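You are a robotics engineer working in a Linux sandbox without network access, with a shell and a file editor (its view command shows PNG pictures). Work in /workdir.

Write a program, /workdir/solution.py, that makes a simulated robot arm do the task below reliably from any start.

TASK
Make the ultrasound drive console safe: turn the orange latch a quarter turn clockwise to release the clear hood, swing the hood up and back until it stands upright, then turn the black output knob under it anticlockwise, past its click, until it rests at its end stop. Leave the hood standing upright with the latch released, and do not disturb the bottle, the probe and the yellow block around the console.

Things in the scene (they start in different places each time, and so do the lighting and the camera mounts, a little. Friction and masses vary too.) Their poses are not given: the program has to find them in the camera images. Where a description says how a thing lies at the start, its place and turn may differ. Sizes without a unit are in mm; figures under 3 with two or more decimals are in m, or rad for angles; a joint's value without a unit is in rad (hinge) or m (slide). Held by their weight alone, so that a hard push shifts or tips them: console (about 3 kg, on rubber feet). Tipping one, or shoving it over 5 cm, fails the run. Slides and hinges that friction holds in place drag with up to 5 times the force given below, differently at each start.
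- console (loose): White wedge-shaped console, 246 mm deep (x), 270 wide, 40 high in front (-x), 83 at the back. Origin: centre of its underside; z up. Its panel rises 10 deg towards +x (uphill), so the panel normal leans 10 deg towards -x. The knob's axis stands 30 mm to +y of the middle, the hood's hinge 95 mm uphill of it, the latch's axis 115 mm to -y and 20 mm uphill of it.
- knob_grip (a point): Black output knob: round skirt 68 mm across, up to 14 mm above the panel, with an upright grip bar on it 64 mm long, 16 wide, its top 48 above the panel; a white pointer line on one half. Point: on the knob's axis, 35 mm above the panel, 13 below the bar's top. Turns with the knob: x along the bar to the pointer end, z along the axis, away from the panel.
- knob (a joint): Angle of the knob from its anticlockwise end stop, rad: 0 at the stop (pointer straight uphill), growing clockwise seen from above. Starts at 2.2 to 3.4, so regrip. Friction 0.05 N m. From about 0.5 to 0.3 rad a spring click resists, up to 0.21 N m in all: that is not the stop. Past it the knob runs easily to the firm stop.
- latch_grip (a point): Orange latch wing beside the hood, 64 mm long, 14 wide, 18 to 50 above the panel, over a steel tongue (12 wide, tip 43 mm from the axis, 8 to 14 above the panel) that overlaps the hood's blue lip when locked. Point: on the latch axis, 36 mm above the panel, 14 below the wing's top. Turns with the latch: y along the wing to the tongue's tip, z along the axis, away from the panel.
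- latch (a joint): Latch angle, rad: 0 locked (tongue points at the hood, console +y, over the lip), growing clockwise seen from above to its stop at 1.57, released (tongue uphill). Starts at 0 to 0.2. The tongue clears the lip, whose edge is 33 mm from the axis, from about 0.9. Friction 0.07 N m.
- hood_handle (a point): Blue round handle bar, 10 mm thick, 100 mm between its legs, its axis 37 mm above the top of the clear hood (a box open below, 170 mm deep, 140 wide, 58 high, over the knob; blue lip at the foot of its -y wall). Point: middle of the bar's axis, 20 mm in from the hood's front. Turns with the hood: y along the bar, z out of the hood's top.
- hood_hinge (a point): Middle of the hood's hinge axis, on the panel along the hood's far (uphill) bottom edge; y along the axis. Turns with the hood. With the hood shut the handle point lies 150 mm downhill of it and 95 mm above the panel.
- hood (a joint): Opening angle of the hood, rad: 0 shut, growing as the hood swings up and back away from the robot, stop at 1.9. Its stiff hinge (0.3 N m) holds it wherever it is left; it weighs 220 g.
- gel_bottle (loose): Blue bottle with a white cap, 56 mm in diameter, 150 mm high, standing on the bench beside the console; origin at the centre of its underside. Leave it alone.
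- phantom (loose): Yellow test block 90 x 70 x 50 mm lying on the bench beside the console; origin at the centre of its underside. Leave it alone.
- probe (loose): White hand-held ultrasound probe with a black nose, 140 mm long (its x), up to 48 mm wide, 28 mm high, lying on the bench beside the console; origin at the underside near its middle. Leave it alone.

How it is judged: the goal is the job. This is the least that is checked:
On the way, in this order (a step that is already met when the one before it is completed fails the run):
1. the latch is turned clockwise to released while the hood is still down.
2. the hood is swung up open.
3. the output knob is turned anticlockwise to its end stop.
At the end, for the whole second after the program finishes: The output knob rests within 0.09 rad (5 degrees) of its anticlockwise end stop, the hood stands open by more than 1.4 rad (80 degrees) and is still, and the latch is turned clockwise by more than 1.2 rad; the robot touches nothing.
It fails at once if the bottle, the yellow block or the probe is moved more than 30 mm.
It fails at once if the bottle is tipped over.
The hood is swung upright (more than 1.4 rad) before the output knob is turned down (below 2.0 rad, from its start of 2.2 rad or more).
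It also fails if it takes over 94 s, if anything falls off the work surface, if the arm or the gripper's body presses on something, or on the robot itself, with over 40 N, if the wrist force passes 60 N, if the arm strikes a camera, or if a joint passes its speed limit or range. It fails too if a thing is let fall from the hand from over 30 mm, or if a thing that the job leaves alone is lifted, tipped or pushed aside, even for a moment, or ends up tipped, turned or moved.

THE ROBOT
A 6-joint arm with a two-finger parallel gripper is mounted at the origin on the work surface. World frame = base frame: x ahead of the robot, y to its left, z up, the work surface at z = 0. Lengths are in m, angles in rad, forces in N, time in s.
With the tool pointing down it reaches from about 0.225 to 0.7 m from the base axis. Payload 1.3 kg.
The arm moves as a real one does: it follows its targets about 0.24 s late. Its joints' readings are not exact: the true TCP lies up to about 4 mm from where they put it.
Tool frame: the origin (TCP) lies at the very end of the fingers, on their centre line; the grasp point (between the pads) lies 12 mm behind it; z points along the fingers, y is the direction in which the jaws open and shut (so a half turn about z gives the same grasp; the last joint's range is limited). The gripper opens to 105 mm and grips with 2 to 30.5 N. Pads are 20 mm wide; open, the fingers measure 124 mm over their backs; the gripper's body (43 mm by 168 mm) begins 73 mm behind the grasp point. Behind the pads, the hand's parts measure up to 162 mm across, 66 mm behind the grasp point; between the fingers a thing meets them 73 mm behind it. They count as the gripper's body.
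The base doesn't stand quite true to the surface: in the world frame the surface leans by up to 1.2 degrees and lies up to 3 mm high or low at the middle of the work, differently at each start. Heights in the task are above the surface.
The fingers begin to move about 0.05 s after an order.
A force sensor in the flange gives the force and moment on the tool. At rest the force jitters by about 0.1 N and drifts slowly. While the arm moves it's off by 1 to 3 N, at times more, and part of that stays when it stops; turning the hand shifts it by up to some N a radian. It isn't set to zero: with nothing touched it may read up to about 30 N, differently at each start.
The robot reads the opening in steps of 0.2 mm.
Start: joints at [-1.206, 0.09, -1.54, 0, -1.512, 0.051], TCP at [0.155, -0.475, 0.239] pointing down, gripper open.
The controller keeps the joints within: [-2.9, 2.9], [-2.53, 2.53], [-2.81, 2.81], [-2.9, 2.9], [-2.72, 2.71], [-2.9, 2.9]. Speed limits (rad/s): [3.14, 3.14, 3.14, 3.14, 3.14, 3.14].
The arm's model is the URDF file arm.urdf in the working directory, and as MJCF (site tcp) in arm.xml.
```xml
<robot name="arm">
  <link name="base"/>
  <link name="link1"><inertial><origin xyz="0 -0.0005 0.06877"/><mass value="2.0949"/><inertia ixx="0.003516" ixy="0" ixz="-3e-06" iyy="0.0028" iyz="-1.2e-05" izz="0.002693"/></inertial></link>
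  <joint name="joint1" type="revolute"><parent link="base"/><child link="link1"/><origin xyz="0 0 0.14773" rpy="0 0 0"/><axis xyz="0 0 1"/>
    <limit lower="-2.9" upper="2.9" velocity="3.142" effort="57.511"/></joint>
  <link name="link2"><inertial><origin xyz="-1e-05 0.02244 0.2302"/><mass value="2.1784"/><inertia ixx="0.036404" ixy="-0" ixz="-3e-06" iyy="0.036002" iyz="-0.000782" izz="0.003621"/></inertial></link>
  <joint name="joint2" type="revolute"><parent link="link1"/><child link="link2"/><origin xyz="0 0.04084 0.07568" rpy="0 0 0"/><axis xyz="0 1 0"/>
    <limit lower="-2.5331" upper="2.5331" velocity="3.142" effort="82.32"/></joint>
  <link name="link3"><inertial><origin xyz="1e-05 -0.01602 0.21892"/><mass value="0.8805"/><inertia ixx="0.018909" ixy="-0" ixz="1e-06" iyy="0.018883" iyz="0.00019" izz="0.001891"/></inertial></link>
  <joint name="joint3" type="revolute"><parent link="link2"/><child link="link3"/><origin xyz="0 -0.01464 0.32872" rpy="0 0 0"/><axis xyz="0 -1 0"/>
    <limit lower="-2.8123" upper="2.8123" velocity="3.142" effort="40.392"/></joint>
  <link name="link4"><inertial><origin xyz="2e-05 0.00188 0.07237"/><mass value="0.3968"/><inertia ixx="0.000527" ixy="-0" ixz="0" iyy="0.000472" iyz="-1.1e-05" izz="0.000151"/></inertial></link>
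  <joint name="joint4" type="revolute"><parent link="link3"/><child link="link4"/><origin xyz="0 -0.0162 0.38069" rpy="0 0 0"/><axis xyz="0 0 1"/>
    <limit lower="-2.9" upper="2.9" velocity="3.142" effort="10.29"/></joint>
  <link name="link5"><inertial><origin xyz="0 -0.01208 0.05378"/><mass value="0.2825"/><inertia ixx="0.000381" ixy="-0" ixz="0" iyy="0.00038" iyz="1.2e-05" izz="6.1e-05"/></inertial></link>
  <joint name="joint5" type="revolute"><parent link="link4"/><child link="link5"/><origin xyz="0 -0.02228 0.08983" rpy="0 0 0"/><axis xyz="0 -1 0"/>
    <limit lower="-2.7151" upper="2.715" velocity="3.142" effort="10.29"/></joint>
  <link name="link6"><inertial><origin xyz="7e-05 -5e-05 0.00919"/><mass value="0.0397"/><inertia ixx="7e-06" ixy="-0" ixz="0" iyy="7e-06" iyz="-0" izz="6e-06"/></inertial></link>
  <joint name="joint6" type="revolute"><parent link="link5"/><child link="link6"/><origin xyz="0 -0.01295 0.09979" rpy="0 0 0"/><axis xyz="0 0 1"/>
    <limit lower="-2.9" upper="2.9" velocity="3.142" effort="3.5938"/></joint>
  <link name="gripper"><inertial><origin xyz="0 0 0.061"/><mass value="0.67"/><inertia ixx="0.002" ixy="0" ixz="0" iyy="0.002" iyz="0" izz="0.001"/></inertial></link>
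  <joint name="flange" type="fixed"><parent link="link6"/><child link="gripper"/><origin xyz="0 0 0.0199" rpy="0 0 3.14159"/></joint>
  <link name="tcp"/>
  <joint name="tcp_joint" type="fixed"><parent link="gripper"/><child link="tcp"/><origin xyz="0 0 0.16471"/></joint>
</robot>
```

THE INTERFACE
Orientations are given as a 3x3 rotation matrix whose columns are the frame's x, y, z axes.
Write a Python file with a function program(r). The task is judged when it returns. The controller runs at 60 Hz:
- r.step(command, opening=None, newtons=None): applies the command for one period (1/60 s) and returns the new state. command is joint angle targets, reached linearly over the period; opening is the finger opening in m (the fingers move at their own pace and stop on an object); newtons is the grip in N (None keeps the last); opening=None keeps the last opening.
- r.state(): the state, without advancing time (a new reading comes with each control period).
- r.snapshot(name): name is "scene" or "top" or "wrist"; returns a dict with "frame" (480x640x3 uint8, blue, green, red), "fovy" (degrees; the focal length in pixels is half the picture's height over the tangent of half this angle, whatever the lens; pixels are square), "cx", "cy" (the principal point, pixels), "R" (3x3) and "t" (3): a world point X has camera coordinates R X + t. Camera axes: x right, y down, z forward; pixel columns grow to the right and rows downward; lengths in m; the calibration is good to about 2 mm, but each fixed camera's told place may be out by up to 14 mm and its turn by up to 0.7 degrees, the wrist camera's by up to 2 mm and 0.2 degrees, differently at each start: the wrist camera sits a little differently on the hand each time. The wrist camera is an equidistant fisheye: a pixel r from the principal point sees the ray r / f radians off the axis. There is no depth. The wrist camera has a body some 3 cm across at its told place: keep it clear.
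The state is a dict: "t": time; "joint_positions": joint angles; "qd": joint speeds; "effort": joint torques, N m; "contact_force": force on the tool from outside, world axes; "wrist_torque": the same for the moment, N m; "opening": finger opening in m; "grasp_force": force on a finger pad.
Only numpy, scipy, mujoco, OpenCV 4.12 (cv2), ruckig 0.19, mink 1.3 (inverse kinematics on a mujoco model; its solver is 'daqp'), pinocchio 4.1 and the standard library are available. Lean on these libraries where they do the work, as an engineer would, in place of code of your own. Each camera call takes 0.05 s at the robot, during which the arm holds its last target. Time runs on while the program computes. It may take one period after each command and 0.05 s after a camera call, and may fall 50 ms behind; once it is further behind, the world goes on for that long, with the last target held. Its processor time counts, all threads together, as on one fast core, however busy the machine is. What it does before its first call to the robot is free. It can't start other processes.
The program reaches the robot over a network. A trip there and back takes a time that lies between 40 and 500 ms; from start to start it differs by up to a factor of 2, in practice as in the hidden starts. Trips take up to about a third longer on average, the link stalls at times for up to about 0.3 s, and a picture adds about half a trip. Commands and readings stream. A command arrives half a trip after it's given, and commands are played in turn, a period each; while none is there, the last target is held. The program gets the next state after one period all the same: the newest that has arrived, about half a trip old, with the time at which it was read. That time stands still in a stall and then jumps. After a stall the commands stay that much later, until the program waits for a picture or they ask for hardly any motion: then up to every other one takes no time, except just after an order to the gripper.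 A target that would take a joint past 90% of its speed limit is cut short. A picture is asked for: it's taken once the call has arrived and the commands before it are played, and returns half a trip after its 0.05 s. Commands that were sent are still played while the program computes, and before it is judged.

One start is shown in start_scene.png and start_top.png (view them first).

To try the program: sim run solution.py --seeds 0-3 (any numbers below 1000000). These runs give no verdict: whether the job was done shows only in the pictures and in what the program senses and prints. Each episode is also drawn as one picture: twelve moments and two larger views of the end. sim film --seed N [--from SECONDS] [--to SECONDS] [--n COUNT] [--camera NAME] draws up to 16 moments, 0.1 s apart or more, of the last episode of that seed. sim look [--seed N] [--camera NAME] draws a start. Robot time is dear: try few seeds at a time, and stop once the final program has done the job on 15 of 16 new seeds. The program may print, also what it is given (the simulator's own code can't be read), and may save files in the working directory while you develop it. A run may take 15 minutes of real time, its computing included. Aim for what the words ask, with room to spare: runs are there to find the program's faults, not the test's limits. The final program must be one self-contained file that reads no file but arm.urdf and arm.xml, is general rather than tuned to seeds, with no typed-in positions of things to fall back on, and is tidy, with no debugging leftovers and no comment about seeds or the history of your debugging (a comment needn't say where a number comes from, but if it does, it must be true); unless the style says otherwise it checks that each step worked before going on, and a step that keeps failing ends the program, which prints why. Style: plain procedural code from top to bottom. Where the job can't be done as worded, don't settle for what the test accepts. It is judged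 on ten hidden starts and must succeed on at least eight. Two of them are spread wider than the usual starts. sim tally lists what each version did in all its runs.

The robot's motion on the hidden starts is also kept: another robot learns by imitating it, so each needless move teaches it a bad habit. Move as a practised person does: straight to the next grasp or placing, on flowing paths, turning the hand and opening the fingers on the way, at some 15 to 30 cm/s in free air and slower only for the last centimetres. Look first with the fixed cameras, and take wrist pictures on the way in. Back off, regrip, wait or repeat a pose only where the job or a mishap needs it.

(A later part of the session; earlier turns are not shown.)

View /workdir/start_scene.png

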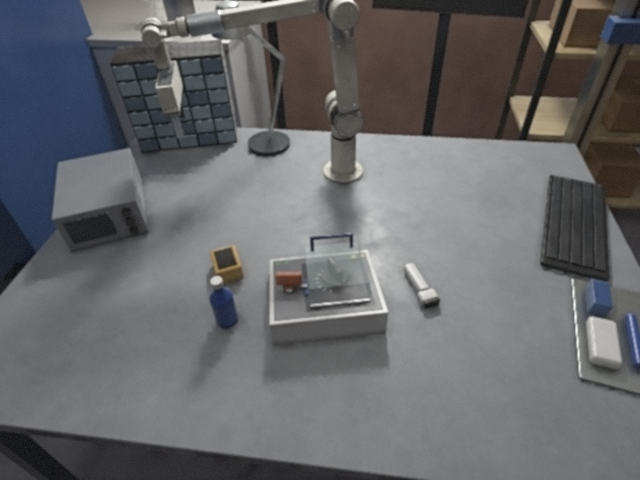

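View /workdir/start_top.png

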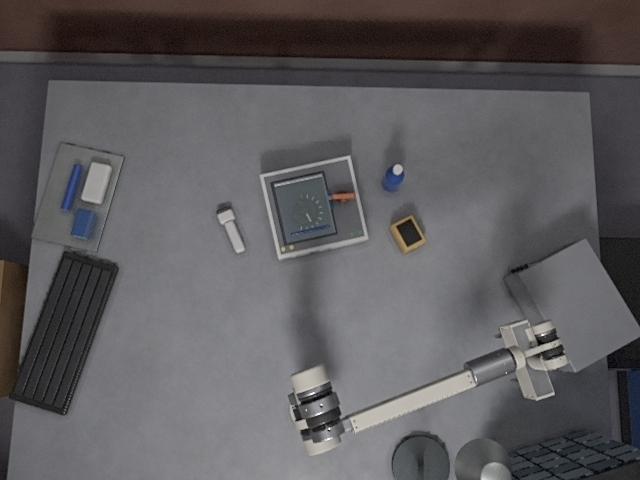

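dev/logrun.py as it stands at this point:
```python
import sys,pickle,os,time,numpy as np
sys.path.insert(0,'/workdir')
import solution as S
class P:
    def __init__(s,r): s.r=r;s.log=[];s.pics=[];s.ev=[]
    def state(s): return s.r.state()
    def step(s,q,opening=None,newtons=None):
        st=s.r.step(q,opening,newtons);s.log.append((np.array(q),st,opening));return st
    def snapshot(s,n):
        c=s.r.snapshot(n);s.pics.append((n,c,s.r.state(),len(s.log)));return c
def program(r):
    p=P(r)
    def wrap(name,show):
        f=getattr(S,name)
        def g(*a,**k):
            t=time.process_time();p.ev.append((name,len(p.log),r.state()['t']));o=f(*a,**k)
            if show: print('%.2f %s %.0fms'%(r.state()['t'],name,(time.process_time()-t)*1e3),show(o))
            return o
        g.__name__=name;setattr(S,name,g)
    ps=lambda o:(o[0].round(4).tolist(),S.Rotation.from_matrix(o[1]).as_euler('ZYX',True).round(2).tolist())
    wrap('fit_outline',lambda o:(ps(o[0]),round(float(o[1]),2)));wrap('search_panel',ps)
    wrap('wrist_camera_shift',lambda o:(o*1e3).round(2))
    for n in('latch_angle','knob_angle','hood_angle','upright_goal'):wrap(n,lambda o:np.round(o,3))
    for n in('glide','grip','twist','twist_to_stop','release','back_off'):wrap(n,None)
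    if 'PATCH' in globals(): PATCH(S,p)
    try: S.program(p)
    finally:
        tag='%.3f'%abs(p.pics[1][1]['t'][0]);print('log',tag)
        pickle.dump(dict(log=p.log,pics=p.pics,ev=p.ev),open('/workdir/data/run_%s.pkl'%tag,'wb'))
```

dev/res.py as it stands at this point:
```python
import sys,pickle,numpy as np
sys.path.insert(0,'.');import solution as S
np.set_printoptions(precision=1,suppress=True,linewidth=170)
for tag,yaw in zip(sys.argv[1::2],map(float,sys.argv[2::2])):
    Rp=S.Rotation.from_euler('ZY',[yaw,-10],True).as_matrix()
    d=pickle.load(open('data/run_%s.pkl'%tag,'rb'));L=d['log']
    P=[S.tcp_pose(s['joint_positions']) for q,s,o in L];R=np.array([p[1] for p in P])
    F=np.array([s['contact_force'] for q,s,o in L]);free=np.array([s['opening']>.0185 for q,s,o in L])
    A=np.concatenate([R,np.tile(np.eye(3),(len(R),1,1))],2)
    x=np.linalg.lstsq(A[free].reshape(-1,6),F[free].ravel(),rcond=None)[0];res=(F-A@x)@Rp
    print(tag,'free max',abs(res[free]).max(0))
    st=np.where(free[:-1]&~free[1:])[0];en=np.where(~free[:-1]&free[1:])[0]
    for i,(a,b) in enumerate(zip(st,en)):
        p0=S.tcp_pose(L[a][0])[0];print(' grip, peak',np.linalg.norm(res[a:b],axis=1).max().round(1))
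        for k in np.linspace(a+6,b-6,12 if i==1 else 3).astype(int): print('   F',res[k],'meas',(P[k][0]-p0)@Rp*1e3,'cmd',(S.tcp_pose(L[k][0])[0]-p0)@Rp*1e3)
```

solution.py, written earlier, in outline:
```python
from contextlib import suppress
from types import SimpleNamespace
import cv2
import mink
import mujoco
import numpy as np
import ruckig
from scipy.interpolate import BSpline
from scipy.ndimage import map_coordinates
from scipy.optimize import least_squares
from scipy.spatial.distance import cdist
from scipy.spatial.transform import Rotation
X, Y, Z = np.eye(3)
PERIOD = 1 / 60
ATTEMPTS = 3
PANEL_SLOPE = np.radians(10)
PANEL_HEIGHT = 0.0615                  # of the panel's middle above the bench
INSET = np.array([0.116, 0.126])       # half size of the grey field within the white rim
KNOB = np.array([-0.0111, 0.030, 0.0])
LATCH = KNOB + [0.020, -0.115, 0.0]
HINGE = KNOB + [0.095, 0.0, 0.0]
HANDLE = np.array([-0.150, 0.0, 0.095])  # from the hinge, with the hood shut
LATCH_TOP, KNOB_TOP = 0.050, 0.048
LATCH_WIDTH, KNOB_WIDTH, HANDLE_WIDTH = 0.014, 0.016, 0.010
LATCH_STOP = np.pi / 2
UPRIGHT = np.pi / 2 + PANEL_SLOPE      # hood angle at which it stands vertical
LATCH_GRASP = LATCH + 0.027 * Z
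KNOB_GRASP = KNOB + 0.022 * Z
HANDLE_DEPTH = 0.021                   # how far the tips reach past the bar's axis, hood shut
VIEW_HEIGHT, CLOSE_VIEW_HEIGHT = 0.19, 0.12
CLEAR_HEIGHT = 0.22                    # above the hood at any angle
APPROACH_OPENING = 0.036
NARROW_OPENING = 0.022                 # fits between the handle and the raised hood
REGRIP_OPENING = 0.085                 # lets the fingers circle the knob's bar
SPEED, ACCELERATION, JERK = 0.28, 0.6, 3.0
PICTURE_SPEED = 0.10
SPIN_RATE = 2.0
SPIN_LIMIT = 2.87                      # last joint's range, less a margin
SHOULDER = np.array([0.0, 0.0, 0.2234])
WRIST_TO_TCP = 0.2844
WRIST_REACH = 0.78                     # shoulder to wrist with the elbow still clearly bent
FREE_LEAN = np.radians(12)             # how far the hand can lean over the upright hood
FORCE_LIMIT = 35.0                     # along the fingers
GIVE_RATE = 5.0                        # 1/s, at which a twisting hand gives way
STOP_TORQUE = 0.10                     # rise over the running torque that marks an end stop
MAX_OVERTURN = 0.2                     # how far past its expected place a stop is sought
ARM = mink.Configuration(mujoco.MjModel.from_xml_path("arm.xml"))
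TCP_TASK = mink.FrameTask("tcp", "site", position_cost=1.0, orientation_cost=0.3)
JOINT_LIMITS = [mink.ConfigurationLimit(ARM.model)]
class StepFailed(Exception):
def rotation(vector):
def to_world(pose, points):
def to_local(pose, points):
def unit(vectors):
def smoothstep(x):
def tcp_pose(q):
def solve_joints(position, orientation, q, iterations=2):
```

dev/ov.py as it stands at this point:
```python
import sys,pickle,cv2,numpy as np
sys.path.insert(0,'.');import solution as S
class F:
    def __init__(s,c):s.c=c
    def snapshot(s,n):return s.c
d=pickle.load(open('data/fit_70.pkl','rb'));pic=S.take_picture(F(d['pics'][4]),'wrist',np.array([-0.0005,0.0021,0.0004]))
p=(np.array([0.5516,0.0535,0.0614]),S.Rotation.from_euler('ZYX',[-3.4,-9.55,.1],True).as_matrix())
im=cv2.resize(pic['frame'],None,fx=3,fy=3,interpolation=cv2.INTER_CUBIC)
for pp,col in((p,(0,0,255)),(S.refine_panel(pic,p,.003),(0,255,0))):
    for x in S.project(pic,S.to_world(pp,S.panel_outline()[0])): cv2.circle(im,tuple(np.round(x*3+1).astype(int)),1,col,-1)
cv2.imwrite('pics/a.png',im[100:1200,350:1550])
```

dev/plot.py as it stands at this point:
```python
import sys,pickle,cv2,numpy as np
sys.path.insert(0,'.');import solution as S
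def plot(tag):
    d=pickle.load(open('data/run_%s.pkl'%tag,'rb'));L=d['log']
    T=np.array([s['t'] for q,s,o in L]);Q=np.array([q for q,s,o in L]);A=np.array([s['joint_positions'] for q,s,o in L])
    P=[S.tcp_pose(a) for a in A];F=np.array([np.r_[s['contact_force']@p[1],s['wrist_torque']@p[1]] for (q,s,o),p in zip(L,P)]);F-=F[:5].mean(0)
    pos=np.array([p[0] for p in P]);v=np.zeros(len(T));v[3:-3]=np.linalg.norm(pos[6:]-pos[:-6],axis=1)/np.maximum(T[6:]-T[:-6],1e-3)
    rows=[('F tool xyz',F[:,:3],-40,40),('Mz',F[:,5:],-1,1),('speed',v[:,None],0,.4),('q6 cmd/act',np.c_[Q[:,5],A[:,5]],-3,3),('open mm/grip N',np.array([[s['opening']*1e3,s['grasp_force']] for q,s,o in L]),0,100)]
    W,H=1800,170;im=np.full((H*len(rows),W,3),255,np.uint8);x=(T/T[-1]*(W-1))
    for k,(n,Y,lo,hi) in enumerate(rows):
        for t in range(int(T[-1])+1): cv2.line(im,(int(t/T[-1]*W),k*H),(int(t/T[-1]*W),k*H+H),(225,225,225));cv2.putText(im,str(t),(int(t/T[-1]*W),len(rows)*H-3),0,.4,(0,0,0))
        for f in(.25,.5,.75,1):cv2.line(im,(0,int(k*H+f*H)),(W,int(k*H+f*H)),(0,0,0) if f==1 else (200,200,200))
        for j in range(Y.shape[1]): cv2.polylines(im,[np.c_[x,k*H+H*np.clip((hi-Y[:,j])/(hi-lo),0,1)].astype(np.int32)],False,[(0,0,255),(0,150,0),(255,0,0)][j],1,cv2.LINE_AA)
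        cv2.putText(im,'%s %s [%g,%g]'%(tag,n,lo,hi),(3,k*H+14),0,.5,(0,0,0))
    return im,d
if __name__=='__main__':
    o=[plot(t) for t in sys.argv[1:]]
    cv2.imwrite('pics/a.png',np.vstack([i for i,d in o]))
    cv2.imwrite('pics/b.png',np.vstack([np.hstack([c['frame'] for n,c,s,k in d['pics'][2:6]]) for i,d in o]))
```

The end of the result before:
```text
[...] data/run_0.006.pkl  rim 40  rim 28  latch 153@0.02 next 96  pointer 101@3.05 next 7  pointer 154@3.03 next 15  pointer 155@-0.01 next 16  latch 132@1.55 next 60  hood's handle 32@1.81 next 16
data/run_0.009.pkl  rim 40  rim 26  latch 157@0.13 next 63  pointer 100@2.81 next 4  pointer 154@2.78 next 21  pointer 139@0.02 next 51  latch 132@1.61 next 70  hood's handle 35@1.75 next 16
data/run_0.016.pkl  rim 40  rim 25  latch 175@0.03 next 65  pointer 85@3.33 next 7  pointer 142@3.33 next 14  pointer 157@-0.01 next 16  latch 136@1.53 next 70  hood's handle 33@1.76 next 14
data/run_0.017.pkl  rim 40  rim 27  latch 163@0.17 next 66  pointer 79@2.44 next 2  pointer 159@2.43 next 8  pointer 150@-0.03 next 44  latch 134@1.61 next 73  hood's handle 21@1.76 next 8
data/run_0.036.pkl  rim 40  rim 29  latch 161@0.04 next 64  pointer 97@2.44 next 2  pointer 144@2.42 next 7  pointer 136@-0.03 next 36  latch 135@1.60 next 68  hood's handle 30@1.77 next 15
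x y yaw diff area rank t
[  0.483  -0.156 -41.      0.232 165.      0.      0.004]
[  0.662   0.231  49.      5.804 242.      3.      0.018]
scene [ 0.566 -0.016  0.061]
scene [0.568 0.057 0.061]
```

```bash
cd /workdir; python - <<'E'
import sys,pickle,glob,cv2,numpy as np
sys.path[:0]=['.'];import solution as S
class F:
    def __init__(s,c):s.c=c
    def snapshot(s,n):return s.c
c=pickle.load(open('data/cap_0_1086.pkl','rb'));Y=np.radians(np.arange(-90,91));rows=[]
for f in sorted(glob.glob('data/look/top*')):
    a=S.search_panel(S.take_picture(F(dict(c['top'],frame=cv2.imread(f))),'top'),Y)
    rows.append([int(f[-6:-4]),*a[0][:2],np.degrees(np.arctan2(a[1][1,0],a[1][0,0]))])
r=np.array(rows);np.set_printoptions(precision=3,suppress=True)
ids=[np.hypot(r[:,1],r[:,2]).argmax(),r[:,3].argmax(),r[:,3].argmin(),r[:,1].argmin(),r[:,2].argmax()];print(r[ids])
E
sim run solution.py --seeds 200-205 | grep -v drawn
```

```text
[[ 42.      0.662   0.106  26.   ]
 [ 60.      0.524   0.028  49.   ]
 [ 21.      0.507  -0.075 -41.   ]
 [ 41.      0.483   0.178   7.   ]
 [ 63.      0.528   0.231  23.   ]]
seed 200: ran (21.77 s)
  peaks (forces smoothed over 0.04 s; joint_speed as a share of its limit): {'wrist_N': 15.07, 'joint_speed': 0.64}
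  printed:
    Done, as seen by the cameras: latch 1.56, hood 1.81, knob -0.02 rad.
seed 201: ran (22.41 s)
  peaks (forces smoothed over 0.04 s; joint_speed as a share of its limit): {'wrist_N': 11.99, 'joint_speed': 0.66}
  printed:
    Done, as seen by the cameras: latch 1.59, hood 1.73, knob 0.00 rad.
seed 202: ran (25.0 s)
  peaks (forces smoothed over 0.04 s; joint_speed as a share of its limit): {'wrist_N': 8.25, 'joint_speed': 0.64}
  printed:
    Done, as seen by the cameras: latch 1.59, hood 1.76, knob -0.01 rad.
seed 203: ran (21.92 s)
  peaks (forces smoothed over 0.04 s; joint_speed as a share of its limit): {'wrist_N': 12.29, 'joint_speed': 0.7}
  printed:
    Done, as seen by the cameras: latch 1.60, hood 1.77, knob 0.00 rad.
seed 204: ran (22.78 s)
  peaks (forces smoothed over 0.04 s; joint_speed as a share of its limit): {'wrist_N': 14.25, 'joint_speed': 0.62}
  printed:
    Done, as seen by the cameras: latch 1.55, hood 1.72, knob -0.02 rad.
seed 205: ran (20.92 s)
  peaks (forces smoothed over 0.04 s; joint_speed as a share of its limit): {'wrist_N': 11.04, 'joint_speed': 0.68}
  printed:
    Done, as seen by the cameras: latch 1.59, hood 1.71, knob -0.01 rad.
6 run
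```

```bash
cd /workdir; sim run solution.py --seeds 42,60,21,63 | grep -v drawn; sim run solution.py --seeds 206-211 | grep -v drawn; ls pics | grep film | tr '\n' ' '
```

```text
seed 42: ran (21.59 s)
  peaks (forces smoothed over 0.04 s; joint_speed as a share of its limit): {'wrist_N': 10.23, 'joint_speed': 0.63}
  printed:
    Done, as seen by the cameras: latch 1.58, hood 1.75, knob -0.00 rad.
seed 60: ran (21.98 s)
  peaks (forces smoothed over 0.04 s; joint_speed as a share of its limit): {'wrist_N': 20.33, 'joint_speed': 0.64}
  printed:
    Done, as seen by the cameras: latch 1.60, hood 1.78, knob 0.00 rad.
seed 21: ran (20.43 s)
  peaks (forces smoothed over 0.04 s; joint_speed as a share of its limit): {'wrist_N': 14.96, 'joint_speed': 0.64}
  printed:
    Done, as seen by the cameras: latch 1.55, hood 1.74, knob -0.01 rad.
seed 63: ran (21.29 s)
  peaks (forces smoothed over 0.04 s; joint_speed as a share of its limit): {'wrist_N': 12.94, 'joint_speed': 0.68}
  printed:
    Done, as seen by the cameras: latch 1.59, hood 1.76, knob -0.01 rad.
4 run
seed 206: ran (21.38 s)
  peaks (forces smoothed over 0.04 s; joint_speed as a share of its limit): {'wrist_N': 11.84, 'joint_speed': 0.67}
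  printed:
    Done, as seen by the cameras: latch 1.59, hood 1.72, knob -0.03 rad.
seed 207: ran (21.1 s)
  peaks (forces smoothed over 0.04 s; joint_speed as a share of its limit): {'wrist_N': 10.15, 'joint_speed': 0.69}
  printed:
    Done, as seen by the cameras: latch 1.59, hood 1.75, knob -0.01 rad.
seed 208: ran (21.98 s)
  peaks (forces smoothed over 0.04 s; joint_speed as a share of its limit): {'wrist_N': 17.36, 'joint_speed': 0.66}
  printed:
    The fingers are hard to see: using the wrist camera's told place.
    Done, as seen by the cameras: latch 1.59, hood 1.76, knob -0.01 rad.
seed 209: ran (26.54 s)
  peaks (forces smoothed over 0.04 s; joint_speed as a share of its limit): {'wrist_N': 12.38, 'joint_speed': 0.64}
  printed:
    Done, as seen by the cameras: latch 1.58, hood 1.76, knob -0.01 rad.
seed 210: ran (21.45 s)
  peaks (forces smoothed over 0.04 s; joint_speed as a share of its limit): {'wrist_N': 13.05, 'joint_speed': 0.64}
  printed:
    Done, as seen by the cameras: latch 1.59, hood 1.72, knob -0.00 rad.
seed 211: ran (25.79 s)
  peaks (forces smoothed over 0.04 s; joint_speed as a share of its limit): {'wrist_N': 14.75, 'joint_speed': 0.65}
  printed:
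    Done, as seen by the cameras: latch 1.59, hood 1.73, knob -0.01 rad.
6 run
film_11_1.png film_11_3.png film_11_4.png film_13_3.png film_13_5.png film_14_6.png film_16_5.png film_16_6.png film_18_5.png film_18_6.png film_24_100.png film_24_101.png film_24_102.png film_24_103.png film_24_104.png film_24_105.png film_25_104.png film_31_200.png film_31_201.png film_31_202.png film_31_203.png film_31_204.png film_31_205.png film_35_21.png film_35_42.png film_35_60.png film_35_63.png film_41_206.png film_41_207.png film_41_208.png film_41_209.png film_41_210.png film_41_211.png film_4_0.png film_4_1.png film_5_0.png film_8_1.png film_8_2.png film_8_3.png
```

```bash
cd /workdir; python - <<'E'
import cv2,numpy as np,glob
F=sorted(glob.glob('pics/film_3[15]_*')+glob.glob('pics/film_41_*'));E=[];D=[]
for f in F:
    i=cv2.imread(f);e=cv2.resize(i[675:1050,50:550],(460,345));cv2.putText(e,f[13:-4],(5,335),0,.8,(0,255,255),2);E.append(e)
    a=i[0:225,0:300][80:210,50:240];b=i[450:675,900:1200][80:210,50:240]
    d=np.clip(cv2.absdiff(a,b).astype(int)*4,0,255).astype(np.uint8);D.append(cv2.resize(np.hstack([a,d]),None,fx=1.25,fy=1.25))
g=lambda L:np.vstack([np.hstack(L[k:k+4]) for k in range(0,16,4)])
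cv2.imwrite('pics/a.png',g(E));cv2.imwrite('pics/b.png',g(D))
E
sim tally solution.py; grep -n -i -e seed -e debug -e 'open(' solution.py; awk 'length>100' solution.py
```

View /workdir/pics/a.png

View /workdir/pics/b.png

```text
version 1, dev/cap.py: 2 runs, on seeds 0-1; peak wrist force 0 N, highest fall 0 mm, largest shift of a thing to be left alone 0 mm
version 2, dev/survey.py: 2 runs, on seeds 0-1; peak wrist force 0 N, highest fall 0 mm, largest shift of a thing to be left alone 0 mm
version 3, dev/logrun.py: 1 runs, on seeds 0; peak wrist force 11 N, highest fall 0 mm, largest shift of a thing to be left alone 0 mm
version 4, dev/logrun.py: 13 runs, on seeds 1-6,104; peak wrist force 32 N, highest fall 0 mm, largest shift of a thing to be left alone 0 mm
version 5, dev/faults.py: 1 runs, on seeds 6; peak wrist force 13 N, highest fall 0 mm, largest shift of a thing to be left alone 0 mm
version 6, solution.py: 6 runs, on seeds 100-105; peak wrist force 22 N, highest fall 0 mm, largest shift of a thing to be left alone 0 mm
version 7, solution.py as it stands: 16 runs, on seeds 21,42,60,63,200-211; peak wrist force 20 N, highest fall 0 mm, largest shift of a thing to be left alone 0 mm
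```

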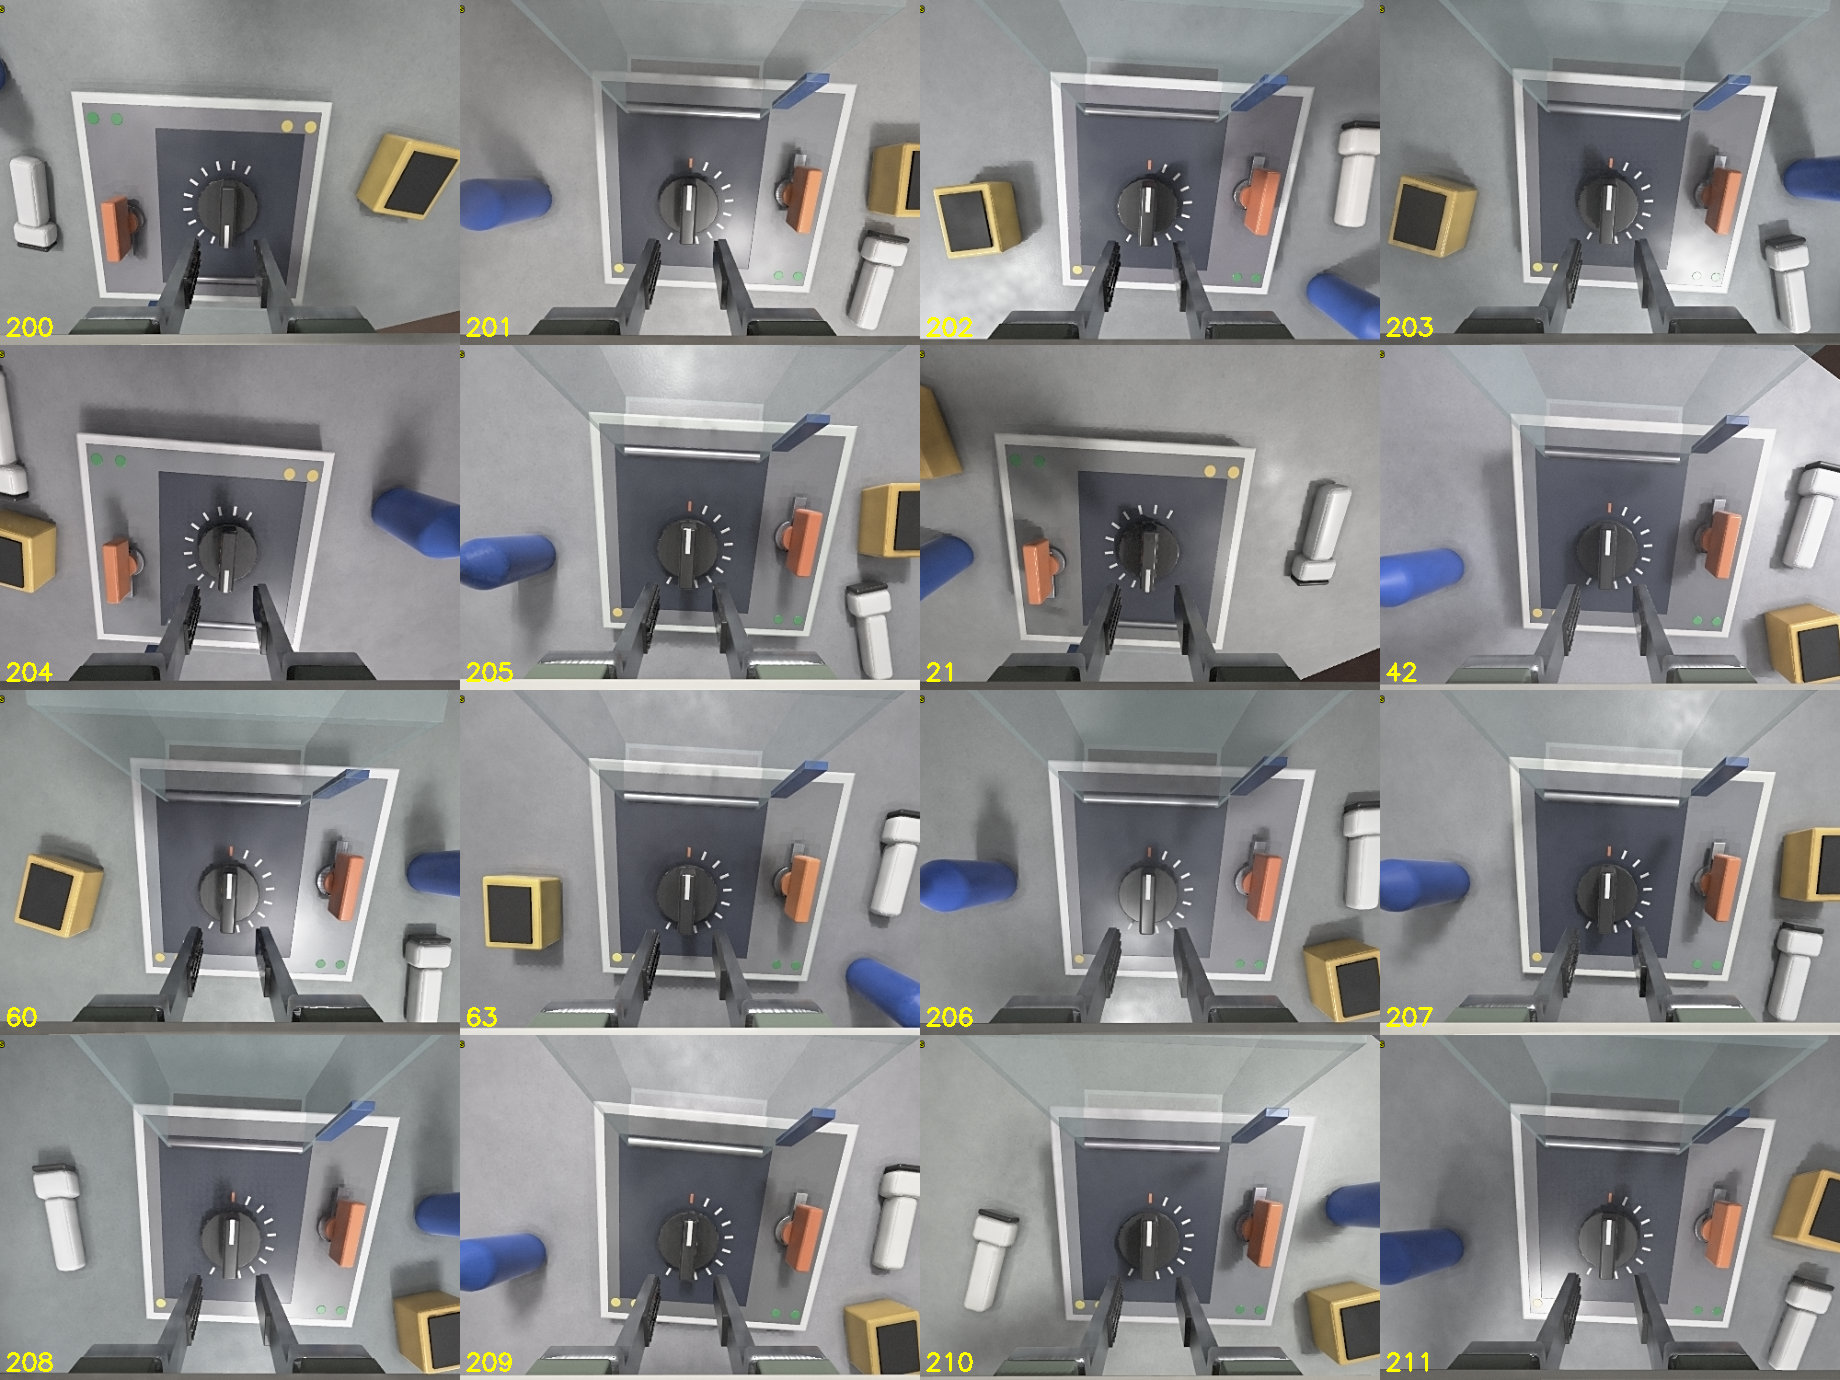

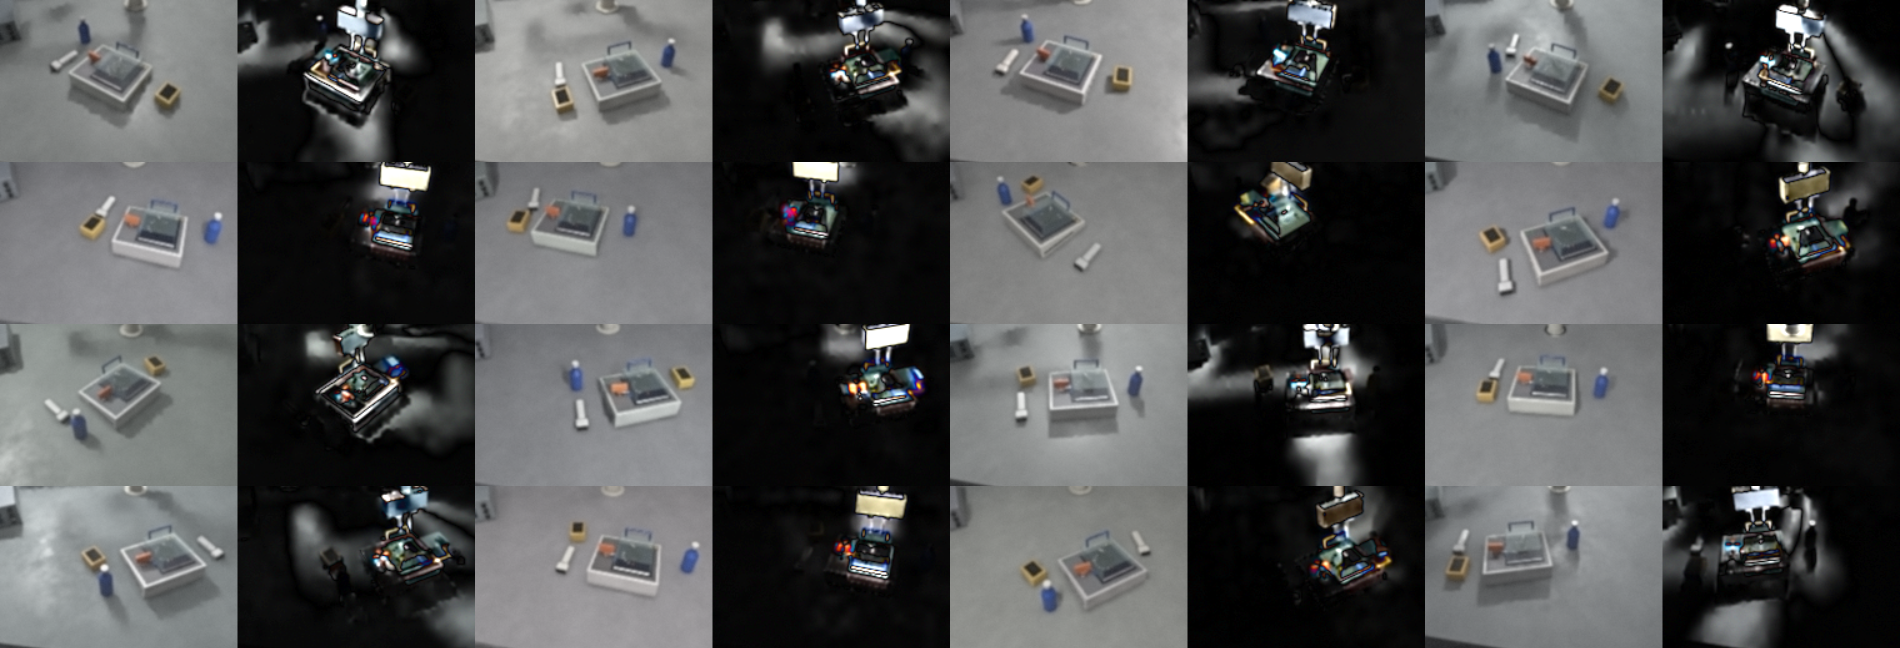

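```bash
cd /workdir; for s in 200 60; do o=$(sim film --seed $s --from 8.5 --to 14.5 --n 16 --camera top | awk '{print $2}'); cp $o pics/top_$s.png; done; python - <<'E'
import cv2,numpy as np,glob
for s in(200,60):print(cv2.imread('pics/top_%d.png'%s).shape)
E
```

View /workdir/pics/top_60.png

```text
(900, 1200, 3)
(900, 1200, 3)
```

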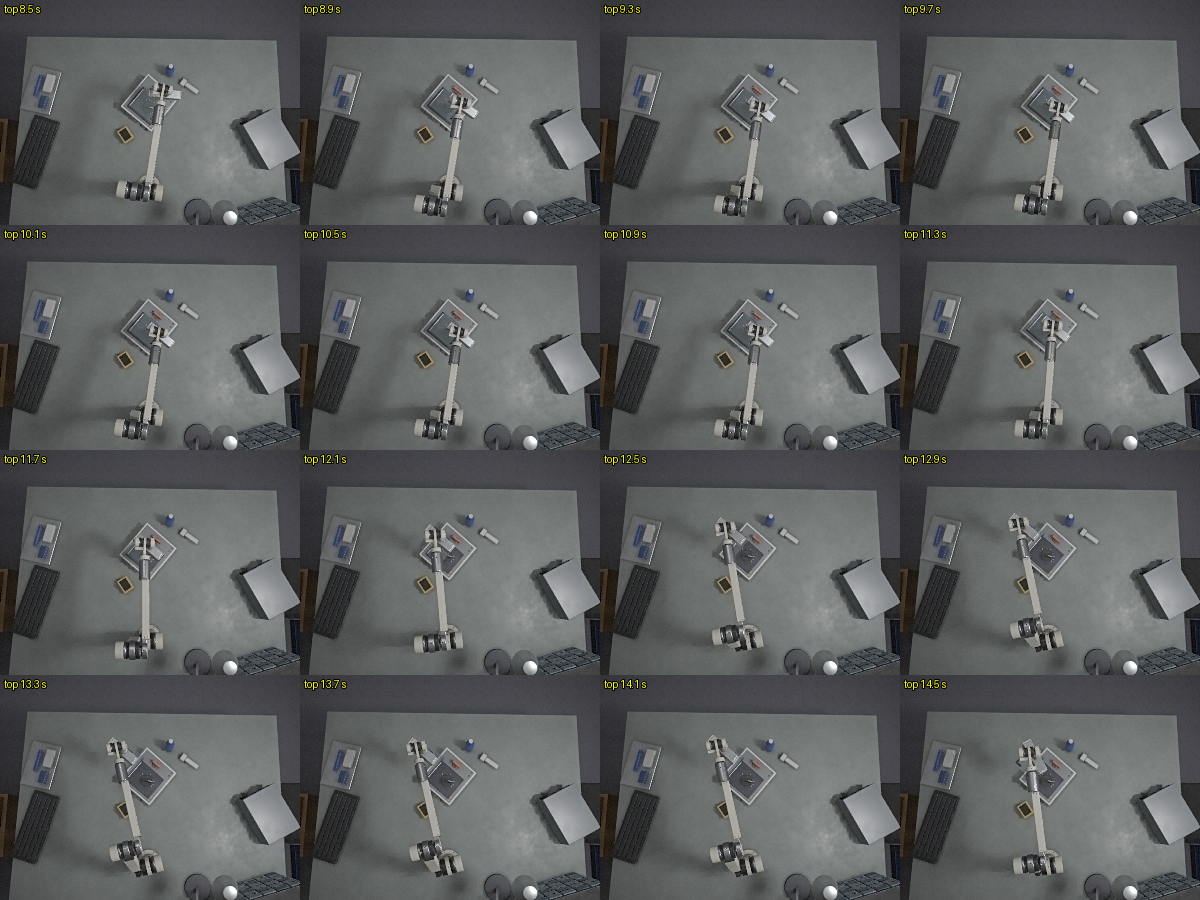

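```bash
cd /workdir; sim run dev/logrun.py --seeds 60,200 | grep -e outline -e log -e seed -e Done | tee /tmp/o; python dev/res.py $(grep '  log' /tmp/o | awk '{print $2}' | head -1) 49
```

```text
seed 60: ran (21.98 s)
    0.11 fit_outline 9ms (([0.1526, -0.4749, 0.2363], [-71.96, 0.16, 180.0]), 1.0)
    2.90 fit_outline 12ms (([0.521, 0.0045, 0.0631], [51.64, -9.98, 0.27]), 0.66)
    15.28 fit_outline 18ms (([0.5282, 0.0132, 0.0624], [50.64, -10.32, 0.11]), 0.91)
    20.52 fit_outline 19ms (([0.5285, 0.0138, 0.0663], [50.82, -10.84, -0.72]), 0.93)
    Done, as seen by the cameras: latch 1.60, hood 1.78, knob 0.00 rad.
    log 0.012
seed 200: ran (21.77 s)
    0.11 fit_outline 10ms (([0.1537, -0.4734, 0.2362], [-71.96, 0.16, -180.0]), 1.0)
    2.61 fit_outline 13ms (([0.5728, -0.0409, 0.0658], [-23.2, -9.84, 0.04]), 0.56)
    14.59 fit_outline 19ms (([0.5814, -0.0476, 0.0657], [-24.2, -11.32, 0.63]), 0.91)
    20.29 fit_outline 17ms (([0.5807, -0.0482, 0.0682], [-24.06, -11.24, 0.65]), 0.92)
    Done, as seen by the cameras: latch 1.56, hood 1.81, knob -0.02 rad.
    log 0.006
seed 60 drawn, picture: /workdir/pics/film_43_60.png
seed 200 drawn, picture: /workdir/pics/film_43_200.png
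0.012 free max [9.6 1.8 4.6]
 grip, peak 20.2
   F [-4.1 -0.5  3.2] meas [-1.6 -0.3  0.2] cmd [-0.5 -0.1  0.1]
   F [-9.3  5.7 13.4] meas [-3.   0.2  0. ] cmd [-2.5 -0.1  0.1]
   F [-5.1  5.1 12.4] meas [-3.5  1.3 -0.1] cmd [-3.4  1.2 -0.1]
 grip, peak 17.4
   F [-5.8 -1.2  3.5] meas [-1.6 -0.1  0.1] cmd [0. 0. 0.]
   F [-5.9 -1.   3.4] meas [-1.6 -0.1  0.1] cmd [3.  0.1 4.8]
   F [-4.2 -3.4  1.4] meas [-1.6 -0.1  0.1] cmd [18.4  0.5 25.3]
   F [-5.2 -4.4 -6.5] meas [2.9 2.5 5.8] cmd [50.9  1.6 54.7]
   F [-10.3   0.1  -3.3] meas [22.3  3.7 29. ] cmd [88.7  3.1 74.7]
   F [-9.4  1.1 -1.6] meas [56.5  4.6 54.8] cmd [132.5   4.9  85. ]
   F [-9.9  2.1  1.7] meas [92.1  5.  71.8] cmd [174.9   6.9  84.2]
   F [-9.   4.2 10. ] meas [143.1   5.8  84.4] cmd [218.2   9.   72.3]
   F [-4.9  3.4 10.3] meas [187.2   7.3  82.5] cmd [251.7  10.8  53.8]
   F [-3.   1.2 10.7] meas [229.9   8.9  69.8] cmd [267.7  11.6  41.2]
   F [-0.3 -0.6 10.9] meas [258.    9.9  54.3] cmd [269.4  11.7  39.7]
   F [ 0.7 -1.1 10.5] meas [269.2  10.3  46.2] cmd [269.4  11.7  39.7]
 grip, peak 11.5
   F [-3.6  4.4  7.7] meas [-0.2  0.5  0.5] cmd [-0.   0.1  0.1]
   F [1.4 0.2 2.4] meas [ 1.  -0.1  0.5] cmd [0.6 0.  0.5]
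   F [-0.6  2.1  6.3] meas [2.2 1.  0.5] cmd [2.1 0.9 0.5]
```

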